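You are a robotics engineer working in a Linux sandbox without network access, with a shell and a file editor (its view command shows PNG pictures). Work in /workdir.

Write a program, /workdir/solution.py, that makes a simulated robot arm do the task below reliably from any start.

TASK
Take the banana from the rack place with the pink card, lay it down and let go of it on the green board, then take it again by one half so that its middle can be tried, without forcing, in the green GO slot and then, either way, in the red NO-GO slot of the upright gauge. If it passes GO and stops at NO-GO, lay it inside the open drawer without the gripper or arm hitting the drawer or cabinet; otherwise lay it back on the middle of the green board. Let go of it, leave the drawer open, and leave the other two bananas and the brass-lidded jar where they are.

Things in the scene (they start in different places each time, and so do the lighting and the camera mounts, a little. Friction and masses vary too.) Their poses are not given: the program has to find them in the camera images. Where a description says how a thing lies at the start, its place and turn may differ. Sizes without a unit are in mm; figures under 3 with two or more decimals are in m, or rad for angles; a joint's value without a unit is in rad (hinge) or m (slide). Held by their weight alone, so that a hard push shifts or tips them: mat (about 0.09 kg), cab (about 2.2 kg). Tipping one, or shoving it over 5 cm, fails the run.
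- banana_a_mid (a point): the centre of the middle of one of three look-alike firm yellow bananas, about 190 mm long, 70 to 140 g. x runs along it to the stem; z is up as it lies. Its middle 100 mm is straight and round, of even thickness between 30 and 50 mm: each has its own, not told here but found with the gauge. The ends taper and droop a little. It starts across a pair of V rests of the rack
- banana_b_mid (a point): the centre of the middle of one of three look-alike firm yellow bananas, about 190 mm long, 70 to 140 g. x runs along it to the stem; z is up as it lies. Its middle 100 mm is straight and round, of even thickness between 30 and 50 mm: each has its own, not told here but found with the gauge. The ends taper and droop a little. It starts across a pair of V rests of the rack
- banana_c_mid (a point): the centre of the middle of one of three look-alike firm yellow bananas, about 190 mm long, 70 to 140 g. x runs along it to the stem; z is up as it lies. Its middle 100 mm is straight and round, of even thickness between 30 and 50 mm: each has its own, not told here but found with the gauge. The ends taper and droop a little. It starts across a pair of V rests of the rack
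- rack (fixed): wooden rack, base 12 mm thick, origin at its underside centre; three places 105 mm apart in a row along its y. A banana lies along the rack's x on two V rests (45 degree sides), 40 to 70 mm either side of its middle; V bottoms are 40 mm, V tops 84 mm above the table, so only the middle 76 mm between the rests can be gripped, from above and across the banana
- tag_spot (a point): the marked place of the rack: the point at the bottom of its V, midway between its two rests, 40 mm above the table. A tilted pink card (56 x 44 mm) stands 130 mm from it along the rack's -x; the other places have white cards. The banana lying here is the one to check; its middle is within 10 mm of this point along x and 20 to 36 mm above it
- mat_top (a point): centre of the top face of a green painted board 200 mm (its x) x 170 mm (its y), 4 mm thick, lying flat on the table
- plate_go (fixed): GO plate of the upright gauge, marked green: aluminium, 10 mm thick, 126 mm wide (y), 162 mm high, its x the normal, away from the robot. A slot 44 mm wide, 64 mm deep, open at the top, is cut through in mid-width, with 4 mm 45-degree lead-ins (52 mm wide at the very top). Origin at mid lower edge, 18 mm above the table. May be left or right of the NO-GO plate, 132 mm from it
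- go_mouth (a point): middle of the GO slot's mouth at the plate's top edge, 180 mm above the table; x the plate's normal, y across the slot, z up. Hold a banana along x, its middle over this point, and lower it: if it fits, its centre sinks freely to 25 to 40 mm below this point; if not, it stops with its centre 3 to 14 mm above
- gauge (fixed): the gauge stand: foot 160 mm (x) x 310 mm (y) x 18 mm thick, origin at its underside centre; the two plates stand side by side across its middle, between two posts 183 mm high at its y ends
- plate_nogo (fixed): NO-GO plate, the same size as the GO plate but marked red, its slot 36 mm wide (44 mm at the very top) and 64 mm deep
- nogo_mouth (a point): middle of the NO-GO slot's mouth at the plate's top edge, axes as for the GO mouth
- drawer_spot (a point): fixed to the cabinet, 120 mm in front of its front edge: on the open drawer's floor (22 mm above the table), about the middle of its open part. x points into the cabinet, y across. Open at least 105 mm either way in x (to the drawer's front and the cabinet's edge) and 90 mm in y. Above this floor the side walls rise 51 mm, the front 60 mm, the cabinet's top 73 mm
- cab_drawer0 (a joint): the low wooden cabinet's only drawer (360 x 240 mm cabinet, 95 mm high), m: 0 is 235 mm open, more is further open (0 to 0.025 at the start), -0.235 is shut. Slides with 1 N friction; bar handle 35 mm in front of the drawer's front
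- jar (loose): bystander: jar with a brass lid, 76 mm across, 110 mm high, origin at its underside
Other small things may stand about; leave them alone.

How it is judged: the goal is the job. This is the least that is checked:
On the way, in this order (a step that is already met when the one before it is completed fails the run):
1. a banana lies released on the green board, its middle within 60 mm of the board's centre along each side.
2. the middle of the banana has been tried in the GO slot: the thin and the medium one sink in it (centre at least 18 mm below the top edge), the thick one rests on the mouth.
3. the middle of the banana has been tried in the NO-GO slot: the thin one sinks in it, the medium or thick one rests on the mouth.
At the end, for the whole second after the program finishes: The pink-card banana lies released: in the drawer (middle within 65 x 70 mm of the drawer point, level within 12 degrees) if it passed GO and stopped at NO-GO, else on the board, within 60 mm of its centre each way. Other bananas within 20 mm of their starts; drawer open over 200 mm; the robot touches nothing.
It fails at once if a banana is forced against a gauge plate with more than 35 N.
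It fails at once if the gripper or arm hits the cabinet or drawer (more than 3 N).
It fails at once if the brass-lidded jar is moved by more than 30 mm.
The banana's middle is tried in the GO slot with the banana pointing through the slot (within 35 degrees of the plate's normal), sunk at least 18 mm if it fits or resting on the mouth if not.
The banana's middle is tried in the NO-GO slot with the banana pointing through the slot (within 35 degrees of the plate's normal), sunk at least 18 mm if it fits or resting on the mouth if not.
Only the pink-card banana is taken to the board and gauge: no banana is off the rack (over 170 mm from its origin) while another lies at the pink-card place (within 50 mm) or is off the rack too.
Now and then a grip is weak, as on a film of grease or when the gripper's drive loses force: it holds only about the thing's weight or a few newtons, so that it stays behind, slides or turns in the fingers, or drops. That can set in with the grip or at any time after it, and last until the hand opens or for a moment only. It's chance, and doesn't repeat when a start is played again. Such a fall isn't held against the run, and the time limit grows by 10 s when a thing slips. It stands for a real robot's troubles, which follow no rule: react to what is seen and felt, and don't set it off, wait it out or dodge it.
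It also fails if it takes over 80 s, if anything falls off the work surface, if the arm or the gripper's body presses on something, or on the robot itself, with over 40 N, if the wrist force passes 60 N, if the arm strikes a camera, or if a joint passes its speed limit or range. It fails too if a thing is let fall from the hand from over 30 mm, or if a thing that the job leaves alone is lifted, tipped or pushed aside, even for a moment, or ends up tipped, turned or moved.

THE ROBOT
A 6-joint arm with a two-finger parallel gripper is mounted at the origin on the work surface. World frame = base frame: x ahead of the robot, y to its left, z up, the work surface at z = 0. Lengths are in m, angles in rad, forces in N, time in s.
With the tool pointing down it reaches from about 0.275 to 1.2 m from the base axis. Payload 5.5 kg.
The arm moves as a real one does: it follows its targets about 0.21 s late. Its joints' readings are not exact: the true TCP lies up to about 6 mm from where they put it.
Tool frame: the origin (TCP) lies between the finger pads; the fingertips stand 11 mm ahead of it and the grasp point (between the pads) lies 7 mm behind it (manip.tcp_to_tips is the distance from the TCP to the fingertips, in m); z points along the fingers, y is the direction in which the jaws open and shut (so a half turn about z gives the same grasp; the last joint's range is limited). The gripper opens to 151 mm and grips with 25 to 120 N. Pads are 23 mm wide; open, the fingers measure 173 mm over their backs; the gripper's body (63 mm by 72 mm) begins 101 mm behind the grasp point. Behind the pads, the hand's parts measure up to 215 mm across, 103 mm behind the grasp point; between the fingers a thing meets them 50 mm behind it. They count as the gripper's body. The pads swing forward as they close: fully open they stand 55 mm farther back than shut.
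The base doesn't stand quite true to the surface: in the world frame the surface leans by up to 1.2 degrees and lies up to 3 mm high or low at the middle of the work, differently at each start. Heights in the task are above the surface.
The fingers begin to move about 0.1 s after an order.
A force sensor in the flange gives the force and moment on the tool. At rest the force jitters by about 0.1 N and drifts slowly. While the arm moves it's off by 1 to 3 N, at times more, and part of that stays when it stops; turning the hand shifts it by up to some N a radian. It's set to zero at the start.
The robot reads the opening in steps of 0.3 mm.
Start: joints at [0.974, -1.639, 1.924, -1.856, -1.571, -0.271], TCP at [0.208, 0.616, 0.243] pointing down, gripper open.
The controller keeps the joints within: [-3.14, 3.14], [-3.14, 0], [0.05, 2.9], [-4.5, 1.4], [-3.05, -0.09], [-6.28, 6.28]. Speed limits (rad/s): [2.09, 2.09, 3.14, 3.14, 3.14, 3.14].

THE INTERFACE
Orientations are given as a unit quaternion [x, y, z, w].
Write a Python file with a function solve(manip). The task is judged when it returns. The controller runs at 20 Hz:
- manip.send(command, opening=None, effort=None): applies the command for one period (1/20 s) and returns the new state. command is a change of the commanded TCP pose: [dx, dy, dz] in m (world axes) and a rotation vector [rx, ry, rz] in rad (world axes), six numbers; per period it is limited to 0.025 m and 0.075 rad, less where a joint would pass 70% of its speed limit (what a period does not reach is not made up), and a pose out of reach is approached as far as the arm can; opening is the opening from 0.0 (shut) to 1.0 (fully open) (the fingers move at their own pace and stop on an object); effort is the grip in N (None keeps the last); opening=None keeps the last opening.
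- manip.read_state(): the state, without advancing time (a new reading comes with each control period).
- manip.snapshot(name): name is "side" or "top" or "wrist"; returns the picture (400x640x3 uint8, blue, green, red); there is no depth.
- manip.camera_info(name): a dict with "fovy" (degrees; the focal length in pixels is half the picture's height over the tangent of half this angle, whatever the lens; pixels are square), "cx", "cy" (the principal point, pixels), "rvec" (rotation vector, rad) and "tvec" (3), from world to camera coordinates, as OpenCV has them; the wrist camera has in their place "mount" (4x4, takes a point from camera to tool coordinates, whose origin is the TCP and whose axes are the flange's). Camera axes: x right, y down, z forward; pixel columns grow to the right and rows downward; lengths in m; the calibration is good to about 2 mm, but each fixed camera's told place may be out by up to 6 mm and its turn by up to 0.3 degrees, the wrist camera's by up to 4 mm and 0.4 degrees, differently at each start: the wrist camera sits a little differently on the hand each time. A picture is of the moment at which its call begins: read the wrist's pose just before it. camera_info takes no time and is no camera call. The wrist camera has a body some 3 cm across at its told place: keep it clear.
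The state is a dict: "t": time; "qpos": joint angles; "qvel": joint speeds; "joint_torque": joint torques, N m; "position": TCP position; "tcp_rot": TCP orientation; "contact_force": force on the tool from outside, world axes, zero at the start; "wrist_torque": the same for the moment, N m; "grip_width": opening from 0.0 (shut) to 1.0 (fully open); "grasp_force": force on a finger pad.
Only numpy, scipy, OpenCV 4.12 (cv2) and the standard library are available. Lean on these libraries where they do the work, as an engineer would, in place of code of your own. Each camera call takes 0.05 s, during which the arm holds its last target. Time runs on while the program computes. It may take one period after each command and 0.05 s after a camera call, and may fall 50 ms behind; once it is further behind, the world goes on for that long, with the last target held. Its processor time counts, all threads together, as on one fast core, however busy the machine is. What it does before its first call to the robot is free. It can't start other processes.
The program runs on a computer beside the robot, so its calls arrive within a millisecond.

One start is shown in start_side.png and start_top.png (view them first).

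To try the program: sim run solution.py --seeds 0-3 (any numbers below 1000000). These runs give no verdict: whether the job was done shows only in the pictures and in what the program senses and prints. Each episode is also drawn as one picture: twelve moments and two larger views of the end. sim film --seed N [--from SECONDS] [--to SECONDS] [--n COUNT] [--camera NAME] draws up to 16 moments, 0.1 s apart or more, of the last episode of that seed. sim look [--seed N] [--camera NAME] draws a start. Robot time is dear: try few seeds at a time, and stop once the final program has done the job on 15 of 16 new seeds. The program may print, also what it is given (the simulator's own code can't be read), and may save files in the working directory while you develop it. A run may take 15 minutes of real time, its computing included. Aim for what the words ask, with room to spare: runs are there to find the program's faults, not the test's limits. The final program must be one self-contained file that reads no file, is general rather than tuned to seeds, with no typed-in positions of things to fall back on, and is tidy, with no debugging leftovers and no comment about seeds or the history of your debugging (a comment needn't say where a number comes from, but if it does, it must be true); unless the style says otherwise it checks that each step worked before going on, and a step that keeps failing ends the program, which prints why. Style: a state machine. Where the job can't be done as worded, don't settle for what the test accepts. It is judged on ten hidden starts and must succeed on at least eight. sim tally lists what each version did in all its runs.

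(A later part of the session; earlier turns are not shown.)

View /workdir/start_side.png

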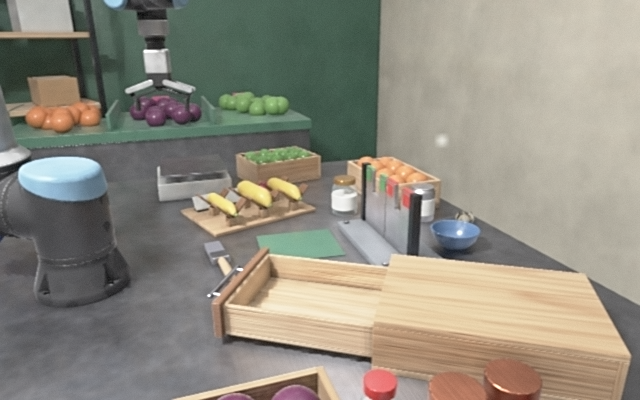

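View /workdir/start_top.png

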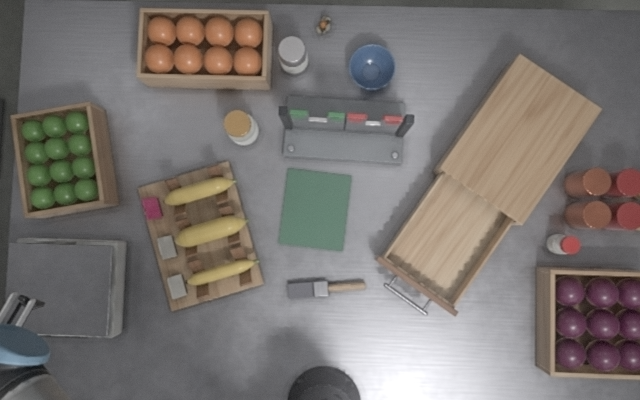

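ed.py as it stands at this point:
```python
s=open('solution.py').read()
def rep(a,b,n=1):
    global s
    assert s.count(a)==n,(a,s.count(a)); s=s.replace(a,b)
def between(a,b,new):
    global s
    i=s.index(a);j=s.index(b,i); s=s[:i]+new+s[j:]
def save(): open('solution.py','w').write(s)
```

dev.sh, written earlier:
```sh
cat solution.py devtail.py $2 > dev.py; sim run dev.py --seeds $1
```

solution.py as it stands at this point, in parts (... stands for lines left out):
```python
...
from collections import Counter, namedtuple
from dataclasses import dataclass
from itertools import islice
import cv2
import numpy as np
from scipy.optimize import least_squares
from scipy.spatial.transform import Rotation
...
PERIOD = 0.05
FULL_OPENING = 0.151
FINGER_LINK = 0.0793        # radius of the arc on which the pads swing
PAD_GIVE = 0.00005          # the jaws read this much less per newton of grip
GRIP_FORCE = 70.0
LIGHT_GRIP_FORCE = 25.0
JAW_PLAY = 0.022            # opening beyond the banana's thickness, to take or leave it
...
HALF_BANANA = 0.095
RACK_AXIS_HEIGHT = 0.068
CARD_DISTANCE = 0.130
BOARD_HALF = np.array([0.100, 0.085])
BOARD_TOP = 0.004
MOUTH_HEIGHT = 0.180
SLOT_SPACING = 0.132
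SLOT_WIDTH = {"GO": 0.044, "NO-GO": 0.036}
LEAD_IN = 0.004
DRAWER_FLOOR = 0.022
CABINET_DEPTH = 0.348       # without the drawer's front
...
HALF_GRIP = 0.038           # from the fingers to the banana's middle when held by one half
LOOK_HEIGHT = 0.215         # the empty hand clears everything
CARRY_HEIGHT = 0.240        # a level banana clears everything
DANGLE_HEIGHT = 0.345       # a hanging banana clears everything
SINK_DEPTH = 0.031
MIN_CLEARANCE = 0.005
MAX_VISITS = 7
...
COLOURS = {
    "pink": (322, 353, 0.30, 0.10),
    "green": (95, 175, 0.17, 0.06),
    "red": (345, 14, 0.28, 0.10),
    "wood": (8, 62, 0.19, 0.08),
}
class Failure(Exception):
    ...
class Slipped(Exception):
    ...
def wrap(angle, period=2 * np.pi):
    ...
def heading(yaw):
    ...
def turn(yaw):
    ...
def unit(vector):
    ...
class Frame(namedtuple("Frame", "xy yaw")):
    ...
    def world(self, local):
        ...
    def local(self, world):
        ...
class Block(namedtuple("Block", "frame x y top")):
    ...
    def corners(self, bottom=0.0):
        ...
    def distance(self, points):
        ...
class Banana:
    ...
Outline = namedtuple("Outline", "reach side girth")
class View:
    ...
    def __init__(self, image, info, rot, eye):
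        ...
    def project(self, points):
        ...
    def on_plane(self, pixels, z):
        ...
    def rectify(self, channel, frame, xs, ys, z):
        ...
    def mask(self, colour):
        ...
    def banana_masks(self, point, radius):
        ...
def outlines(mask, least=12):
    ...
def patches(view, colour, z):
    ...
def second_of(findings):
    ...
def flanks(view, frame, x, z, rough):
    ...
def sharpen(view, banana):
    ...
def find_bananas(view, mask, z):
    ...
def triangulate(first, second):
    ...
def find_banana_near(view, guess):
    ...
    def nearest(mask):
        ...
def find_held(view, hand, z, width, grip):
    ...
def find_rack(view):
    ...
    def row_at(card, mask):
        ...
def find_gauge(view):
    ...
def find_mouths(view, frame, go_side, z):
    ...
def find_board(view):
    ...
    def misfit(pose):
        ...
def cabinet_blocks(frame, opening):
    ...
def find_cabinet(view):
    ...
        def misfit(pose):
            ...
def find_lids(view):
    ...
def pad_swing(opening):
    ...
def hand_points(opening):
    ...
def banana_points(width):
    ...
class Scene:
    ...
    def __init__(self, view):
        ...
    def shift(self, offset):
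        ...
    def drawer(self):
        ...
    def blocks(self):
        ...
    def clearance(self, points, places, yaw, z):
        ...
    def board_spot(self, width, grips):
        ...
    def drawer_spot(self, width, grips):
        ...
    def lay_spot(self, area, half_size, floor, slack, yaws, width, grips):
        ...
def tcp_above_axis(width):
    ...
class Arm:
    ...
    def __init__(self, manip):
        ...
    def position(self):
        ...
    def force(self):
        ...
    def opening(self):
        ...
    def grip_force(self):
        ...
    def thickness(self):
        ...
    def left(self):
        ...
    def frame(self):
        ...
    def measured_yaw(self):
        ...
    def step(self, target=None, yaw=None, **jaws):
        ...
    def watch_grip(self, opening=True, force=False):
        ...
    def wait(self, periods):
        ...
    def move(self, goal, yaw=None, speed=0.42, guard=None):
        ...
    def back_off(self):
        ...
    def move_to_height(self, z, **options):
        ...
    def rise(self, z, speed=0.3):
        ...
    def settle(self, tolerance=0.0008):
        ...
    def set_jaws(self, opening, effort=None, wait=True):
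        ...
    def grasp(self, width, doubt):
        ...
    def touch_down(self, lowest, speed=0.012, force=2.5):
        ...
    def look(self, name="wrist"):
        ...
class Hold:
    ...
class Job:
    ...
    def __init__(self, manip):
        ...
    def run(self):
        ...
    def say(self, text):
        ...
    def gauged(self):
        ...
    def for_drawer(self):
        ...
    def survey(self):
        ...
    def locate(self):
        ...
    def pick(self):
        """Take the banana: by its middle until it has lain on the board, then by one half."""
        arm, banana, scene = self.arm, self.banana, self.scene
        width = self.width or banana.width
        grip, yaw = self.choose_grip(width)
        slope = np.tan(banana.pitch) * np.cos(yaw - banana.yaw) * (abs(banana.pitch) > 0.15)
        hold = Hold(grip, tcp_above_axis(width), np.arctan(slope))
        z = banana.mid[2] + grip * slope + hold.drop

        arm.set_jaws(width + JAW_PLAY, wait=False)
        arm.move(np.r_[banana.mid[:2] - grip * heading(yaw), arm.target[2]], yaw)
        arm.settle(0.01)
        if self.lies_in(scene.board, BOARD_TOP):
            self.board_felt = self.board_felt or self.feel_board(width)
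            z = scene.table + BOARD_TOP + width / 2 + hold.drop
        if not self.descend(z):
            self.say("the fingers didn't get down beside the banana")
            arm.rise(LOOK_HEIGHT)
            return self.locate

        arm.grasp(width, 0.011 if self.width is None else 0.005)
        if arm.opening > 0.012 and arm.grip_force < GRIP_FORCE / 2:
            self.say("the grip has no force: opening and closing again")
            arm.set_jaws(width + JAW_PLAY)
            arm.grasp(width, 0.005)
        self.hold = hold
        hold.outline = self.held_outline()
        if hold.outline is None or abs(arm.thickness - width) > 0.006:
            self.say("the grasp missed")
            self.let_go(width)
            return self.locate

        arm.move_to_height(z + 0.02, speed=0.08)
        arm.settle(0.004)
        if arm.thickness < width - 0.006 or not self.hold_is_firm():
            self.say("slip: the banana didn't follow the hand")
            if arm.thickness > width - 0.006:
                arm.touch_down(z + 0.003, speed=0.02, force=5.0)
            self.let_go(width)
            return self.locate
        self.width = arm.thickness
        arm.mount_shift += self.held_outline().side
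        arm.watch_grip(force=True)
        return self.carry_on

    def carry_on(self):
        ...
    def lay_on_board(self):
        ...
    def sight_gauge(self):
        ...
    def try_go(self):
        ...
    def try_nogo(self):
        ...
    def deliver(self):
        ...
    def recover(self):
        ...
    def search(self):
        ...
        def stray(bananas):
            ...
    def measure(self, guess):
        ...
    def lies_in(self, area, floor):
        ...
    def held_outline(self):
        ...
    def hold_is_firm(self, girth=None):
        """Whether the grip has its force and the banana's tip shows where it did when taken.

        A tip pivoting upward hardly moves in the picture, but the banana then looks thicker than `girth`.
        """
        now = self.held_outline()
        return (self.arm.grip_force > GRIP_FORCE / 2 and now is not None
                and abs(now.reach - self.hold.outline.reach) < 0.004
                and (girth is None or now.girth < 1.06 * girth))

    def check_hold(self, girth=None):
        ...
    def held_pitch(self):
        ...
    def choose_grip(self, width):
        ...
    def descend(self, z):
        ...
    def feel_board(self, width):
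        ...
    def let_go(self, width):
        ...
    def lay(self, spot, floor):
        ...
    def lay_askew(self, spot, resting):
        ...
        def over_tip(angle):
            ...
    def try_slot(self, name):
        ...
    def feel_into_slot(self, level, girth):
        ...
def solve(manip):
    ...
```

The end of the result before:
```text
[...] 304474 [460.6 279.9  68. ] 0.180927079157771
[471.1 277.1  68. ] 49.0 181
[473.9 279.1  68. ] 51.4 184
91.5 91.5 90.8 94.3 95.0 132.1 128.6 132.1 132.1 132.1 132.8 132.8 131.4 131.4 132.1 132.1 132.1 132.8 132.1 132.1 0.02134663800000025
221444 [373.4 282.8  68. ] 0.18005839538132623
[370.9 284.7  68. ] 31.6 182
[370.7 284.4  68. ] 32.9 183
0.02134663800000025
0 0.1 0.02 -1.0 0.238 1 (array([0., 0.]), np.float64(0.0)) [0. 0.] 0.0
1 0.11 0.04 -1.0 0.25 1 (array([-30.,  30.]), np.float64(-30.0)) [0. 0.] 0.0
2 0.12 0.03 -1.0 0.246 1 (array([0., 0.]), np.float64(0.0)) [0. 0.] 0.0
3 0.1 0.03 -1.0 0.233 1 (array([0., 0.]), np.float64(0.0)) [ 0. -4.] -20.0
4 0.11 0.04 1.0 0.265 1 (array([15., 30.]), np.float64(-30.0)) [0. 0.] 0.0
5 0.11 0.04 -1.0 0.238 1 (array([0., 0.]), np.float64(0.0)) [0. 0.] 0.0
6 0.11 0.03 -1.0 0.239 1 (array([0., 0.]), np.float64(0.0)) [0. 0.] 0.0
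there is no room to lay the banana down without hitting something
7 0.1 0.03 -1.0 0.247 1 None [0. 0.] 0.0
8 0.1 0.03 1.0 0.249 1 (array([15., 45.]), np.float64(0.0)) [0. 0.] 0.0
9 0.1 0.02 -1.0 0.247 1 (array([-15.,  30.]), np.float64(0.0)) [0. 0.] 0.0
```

```bash
cd /workdir; python3 - <<'E'
from ed import *
rep("arm.move_to_height(z + 0.02, speed=0.08)","arm.move_to_height(z + 0.028, speed=0.1)")
rep("arm.touch_down(z + 0.003, speed=0.02, force=5.0)","arm.touch_down(z + 0.006, speed=0.025, force=5.0)")
rep("self.hold.outline.reach) < 0.004","self.hold.outline.reach) < (0.004 if self.hold.grip else 0.008)")
save()
E
sed -i 's/^mm = .*/mm = lambda v: "[" + " ".join(f"{x*1e3:.1f}" for x in np.ravel(v)) + "]"/' devtail.py
sh dev.sh 2-5 > o.txt; cat o.txt
```

```text
seed 2: ran (54.7 s, 0.05 s of it while the program computed)
  peaks (forces smoothed over 0.04 s; joint_speed as a share of its limit): {'wrist_N': 20.28, 'joint_speed': 0.55}
  printed:
      0.0 s  survey
      0.1 s  locate
      3.7 s      measure [370.6 285.0 64.3] d=[-2.8 2.2 -3.7] w,l=[32.4 183.7] yaw,pitch=[-59.5   0.9] table=[0.0]
      3.7 s  pick
      8.8 s      held_outline [93.6 -0.1 32.1] w=28.4 gf=70
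      9.4 s  slip: the banana didn't follow the hand
     10.8 s  locate
     12.3 s      measure [370.0 285.6 63.9] d=[-0.6 0.5 -0.5] w,l=[31.8 184.3] yaw,pitch=[-59.2   0.2] table=[1.5]
     12.3 s  pick
     17.2 s      held_outline [94.3 -0.5 32.4] w=28.4 gf=69
     17.8 s      held_outline [94.3 0.5 32.7] w=28.1 gf=71
     17.9 s      held_outline [94.3 -0.1 32.7] w=28.1 gf=71
     17.9 s  carry_on
     18.6 s  lay_on_board
     20.1 s      held_outline [95.0 0.0 31.9] w=28.1 gf=71
     22.1 s      held_outline [95.0 0.2 32.5] w=28.1 gf=71
     25.5 s  locate
     27.1 s      measure [486.7 -11.9 15.5] d=[0.9 -1.8 -2.8] w,l=[32.7 184.9] yaw,pitch=[ 1.9 -0.5] table=[-1.5]
     27.1 s  pick
     32.4 s      held_outline [130.7 0.4 31.9] w=28.1 gf=70
     33.0 s      held_outline [130.7 0.4 31.9] w=27.8 gf=71
     33.0 s      held_outline [130.7 0.4 31.9] w=27.8 gf=71
     33.0 s  carry_on
     34.0 s  sight_gauge
     35.2 s      held_outline [130.7 0.2 31.5] w=27.8 gf=71
     35.2 s  try_go
     36.0 s      held_outline [130.7 0.2 31.4] w=27.8 gf=71
     36.1 s      held_outline [130.7 0.2 31.3] w=27.8 gf=71
     38.9 s      held_outline [130.7 0.2 31.4] w=27.8 gf=71
     39.4 s      held_outline [130.7 -0.4 31.4] w=27.8 gf=71
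     39.9 s      feel_into_slot [653.8 35.5 147.2] table [0.5] mouths ['[691.8 39.0 180.2]', '[680.8 170.5 180.2]']
     39.9 s      held_outline [130.7 -0.7 31.5] w=27.8 gf=71
     40.7 s  GO: sinks, centre -31 mm from the top edge
     40.7 s  try_nogo
     41.6 s      held_outline [132.1 0.2 31.3] w=27.8 gf=71
     41.7 s      held_outline [132.1 0.2 31.3] w=27.8 gf=71
     44.5 s      held_outline [130.7 0.1 31.4] w=27.8 gf=71
     45.0 s      held_outline [130.7 0.4 31.4] w=27.8 gf=71
     45.5 s      feel_into_slot [642.8 167.2 147.3] table [0.5] mouths ['[691.8 39.0 180.2]', '[680.8 170.5 180.2]']
     45.5 s      held_outline [130.7 0.2 31.5] w=27.8 gf=71
     46.3 s  NO-GO: sinks, centre -31 mm from the top edge
     46.3 s  deliver
     46.3 s  lay_on_board
     47.5 s      held_outline [130.7 0.2 31.9] w=27.8 gf=71
     49.5 s      held_outline [130.7 0.1 31.8] w=27.8 gf=71
     52.0 s  locate
     53.4 s      measure [488.0 -43.3 14.4] d=[0.5 -2.1 -5.8] w,l=[32.3 187.5] yaw,pitch=[-12.7  -0.5] table=[0.5]
     53.4 s  done: the banana lies on the board
    d/run_225508247.pk
seed 3: ran (46.32 s, 0.07 s of it while the program computed)
  peaks (forces smoothed over 0.04 s; joint_speed as a share of its limit): {'wrist_N': 19.3, 'joint_speed': 0.61}
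  printed:
      0.0 s  survey
      0.2 s  locate
      3.7 s      measure [451.6 330.7 74.4] d=[5.2 5.5 6.4] w,l=[48.5 181.1] yaw,pitch=[-60.   -0.8] table=[0.0]
      3.7 s  pick
      9.3 s      held_outline [94.3 0.8 48.7] w=45.1 gf=70
      9.9 s      held_outline [94.3 1.0 48.8] w=45.1 gf=72
      9.9 s      held_outline [94.3 0.9 48.8] w=45.1 gf=72
      9.9 s  carry_on
     10.7 s  lay_on_board
     12.0 s      held_outline [95.0 0.1 47.7] w=45.1 gf=72
     14.0 s      held_outline [95.0 0.0 48.7] w=45.1 gf=72
     17.1 s  locate
     18.6 s      measure [475.8 30.8 22.6] d=[-0.3 0.1 -5.4] w,l=[49.3 180.1] yaw,pitch=[-12.7  -2.2] table=[-0.4]
     18.6 s  pick
     24.5 s      held_outline [131.4 -0.1 48.9] w=45.1 gf=71
     25.1 s      held_outline [131.4 -0.1 49.0] w=45.1 gf=72
     25.2 s      held_outline [131.4 -0.1 49.0] w=45.1 gf=72
     25.2 s  carry_on
     26.1 s  sight_gauge
     27.3 s      held_outline [131.4 0.4 49.0] w=45.1 gf=72
     27.3 s  try_go
     28.1 s      held_outline [130.7 -0.1 48.1] w=45.1 gf=72
     28.2 s      held_outline [130.7 -0.0 48.1] w=45.1 gf=72
     32.3 s      held_outline [130.7 0.0 48.4] w=45.1 gf=73
     32.7 s      feel_into_slot [643.4 -49.9 180.1] table [-2.3] mouths ['[681.3 -49.6 182.3]', '[684.8 82.4 182.3]']
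     32.7 s      held_outline [130.7 0.0 48.4] w=45.1 gf=73
     33.2 s  GO: stops, centre +5 mm from the top edge
     33.2 s  try_nogo
     34.2 s      held_outline [131.4 0.0 48.3] w=45.1 gf=72
     34.2 s      held_outline [131.4 0.0 48.5] w=45.1 gf=72
     37.6 s      feel_into_slot [647.0 83.0 187.7] table [-2.3] mouths ['[681.3 -49.6 182.3]', '[684.8 82.4 182.3]']
     37.6 s      held_outline [131.4 -0.0 48.6] w=45.1 gf=73
     38.1 s  NO-GO: stops, centre +12 mm from the top edge
     38.1 s  deliver
     38.1 s  lay_on_board
     39.2 s      held_outline [131.4 0.6 48.0] w=45.1 gf=72
     41.2 s      held_outline [131.4 -0.0 49.0] w=45.1 gf=72
     43.7 s  locate
     45.0 s      measure [479.5 29.4 22.3] d=[2.0 -0.7 -3.7] w,l=[49.0 182.6] yaw,pitch=[-13.1  -1.3] table=[-2.3]
     45.0 s  done: the banana lies on the board
    d/run_225474727.pk
seed 4: ran (45.23 s, 0.12 s of it while the program computed)
  peaks (forces smoothed over 0.04 s; joint_speed as a share of its limit): {'wrist_N': 16.66, 'joint_speed': 0.61}
  printed:
      0.0 s  survey
      0.2 s  locate
      3.5 s      measure [429.3 182.7 62.8] d=[13.2 -1.8 -5.2] w,l=[32.6 183.0] yaw,pitch=[-45.9   1.3] table=[0.0]
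      3.5 s  pick
      9.1 s      held_outline [92.9 0.9 32.1] w=28.7 gf=69
      9.7 s      held_outline [92.9 0.9 28.4] w=28.4 gf=71
      9.8 s      held_outline [93.6 0.9 28.5] w=28.4 gf=71
      9.8 s  carry_on
     10.6 s  lay_on_board
     11.7 s      held_outline [93.6 -0.1 31.3] w=28.4 gf=71
     13.7 s      held_outline [93.6 0.1 31.9] w=28.4 gf=71
     16.5 s  locate
     18.1 s      measure [435.4 -48.9 16.7] d=[0.0 -0.9 -5.3] w,l=[31.6 184.3] yaw,pitch=[-8.4  1.1] table=[2.0]
     18.1 s  pick
     23.2 s      held_outline [129.3 0.6 30.8] w=28.1 gf=70
     23.8 s      held_outline [129.3 0.8 31.0] w=27.8 gf=71
     23.8 s      held_outline [129.3 0.8 31.1] w=27.8 gf=71
     23.8 s  carry_on
     24.7 s  sight_gauge
     25.9 s      held_outline [129.3 0.1 31.0] w=27.8 gf=71
     26.0 s  try_go
     26.7 s      held_outline [129.3 0.1 32.9] w=27.8 gf=71
     26.8 s      held_outline [129.3 0.2 33.2] w=27.8 gf=71
     29.6 s      held_outline [129.3 -0.1 30.9] w=27.8 gf=71
     30.1 s      held_outline [129.3 -0.1 30.9] w=27.8 gf=71
     30.6 s      feel_into_slot [602.4 -132.9 146.7] table [6.6] mouths ['[640.4 -135.2 179.7]', '[648.7 -3.4 179.7]']
     30.6 s      held_outline [129.3 -0.1 31.0] w=27.8 gf=71
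     31.4 s  GO: sinks, centre -31 mm from the top edge
     31.4 s  try_nogo
     32.4 s      held_outline [129.3 0.2 31.2] w=27.8 gf=71
     32.4 s      held_outline [129.3 0.2 31.3] w=27.8 gf=71
     35.2 s      held_outline [129.3 0.0 31.0] w=27.8 gf=71
     35.7 s      held_outline [129.3 0.0 31.1] w=27.8 gf=71
     36.2 s      feel_into_slot [610.7 -1.2 146.7] table [6.6] mouths ['[640.4 -135.2 179.7]', '[648.7 -3.4 179.7]']
     36.2 s      held_outline [129.3 0.0 31.2] w=27.8 gf=71
     37.0 s  NO-GO: sinks, centre -31 mm from the top edge
     37.0 s  deliver
     37.0 s  lay_on_board
     38.1 s      held_outline [129.3 0.3 29.8] w=27.8 gf=71
     40.1 s      held_outline [129.3 -0.1 30.9] w=27.8 gf=71
     42.5 s  locate
     43.8 s      measure [434.3 -49.1 17.7] d=[0.2 -1.1 -8.6] w,l=[31.9 183.7] yaw,pitch=[-7.4 -1. ] table=[6.6]
     43.8 s  done: the banana lies on the board
    d/run_225478062.pk
seed 5: ran (46.13 s, 0.12 s of it while the program computed)
  peaks (forces smoothed over 0.04 s; joint_speed as a share of its limit): {'wrist_N': 19.76, 'joint_speed': 0.6}
  printed:
      0.0 s  survey
      0.2 s  locate
      3.7 s      measure [477.8 337.1 66.5] d=[7.2 -1.5 -1.5] w,l=[30.6 184.4] yaw,pitch=[-58.7   1.8] table=[0.0]
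      3.7 s  pick
      8.4 s      held_outline [93.6 0.3 31.9] w=28.4 gf=70
      9.0 s      held_outline [93.6 -0.1 32.1] w=28.1 gf=71
      9.0 s      held_outline [93.6 -0.1 32.1] w=28.1 gf=71
      9.0 s  carry_on
      9.8 s  lay_on_board
     11.2 s      held_outline [93.6 -0.1 31.7] w=28.1 gf=71
     13.2 s      held_outline [93.6 0.2 32.1] w=28.1 gf=71
     16.9 s  locate
     18.4 s      measure [437.4 -1.2 14.2] d=[-0.5 -1.8 -5.1] w,l=[32.5 185.8] yaw,pitch=[ 0.3 -0. ] table=[-0.6]
     18.4 s  pick
     23.8 s      held_outline [130.7 0.3 31.6] w=28.1 gf=70
     24.4 s      held_outline [130.7 0.2 31.8] w=27.8 gf=71
     24.5 s      held_outline [130.7 0.2 31.8] w=27.8 gf=71
     24.5 s  carry_on
     25.4 s  sight_gauge
     26.7 s      held_outline [130.7 0.2 31.4] w=27.8 gf=71
     26.8 s  try_go
     27.6 s      held_outline [130.7 0.3 31.9] w=27.8 gf=71
     27.6 s      held_outline [130.7 0.3 31.9] w=27.8 gf=71
     30.4 s      held_outline [130.7 0.3 31.8] w=27.8 gf=71
     30.9 s      held_outline [130.7 0.4 31.8] w=27.8 gf=71
     31.4 s      feel_into_slot [654.3 -139.1 142.3] table [0.9] mouths ['[692.5 -139.6 175.3]', '[694.8 -7.6 175.3]']
     31.4 s      held_outline [130.7 0.2 31.8] w=27.8 gf=71
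     32.2 s  GO: sinks, centre -31 mm from the top edge
     32.2 s  try_nogo
     33.2 s      held_outline [130.7 0.3 31.8] w=27.8 gf=71
     33.2 s      held_outline [130.7 0.3 31.8] w=27.8 gf=71
     36.0 s      held_outline [130.7 0.3 31.8] w=27.8 gf=71
     36.5 s      held_outline [130.7 1.8 31.8] w=27.8 gf=71
     37.0 s      feel_into_slot [656.7 -7.2 142.3] table [0.9] mouths ['[692.5 -139.6 175.3]', '[694.8 -7.6 175.3]']
     37.0 s      held_outline [130.7 0.4 31.8] w=27.8 gf=71
     37.8 s  NO-GO: sinks, centre -31 mm from the top edge
     37.8 s  deliver
     37.8 s  lay_on_board
     39.0 s      held_outline [130.7 0.4 31.3] w=27.8 gf=71
     41.0 s      held_outline [130.7 0.1 31.7] w=27.8 gf=71
     43.4 s  locate
     44.7 s      measure [441.3 -1.0 14.7] d=[1.1 -1.8 -5.8] w,l=[32.3 187.2] yaw,pitch=[ 0.4 -0.1] table=[0.9]
     44.7 s  done: the banana lies on the board
    d/run_225472705.pk
seed 2 drawn, picture: /workdir/pics/film_20_2.png
seed 3 drawn, picture: /workdir/pics/film_20_3.png
seed 4 drawn, picture: /workdir/pics/film_20_4.png
seed 5 drawn, picture: /workdir/pics/film_20_5.png
4 run
```

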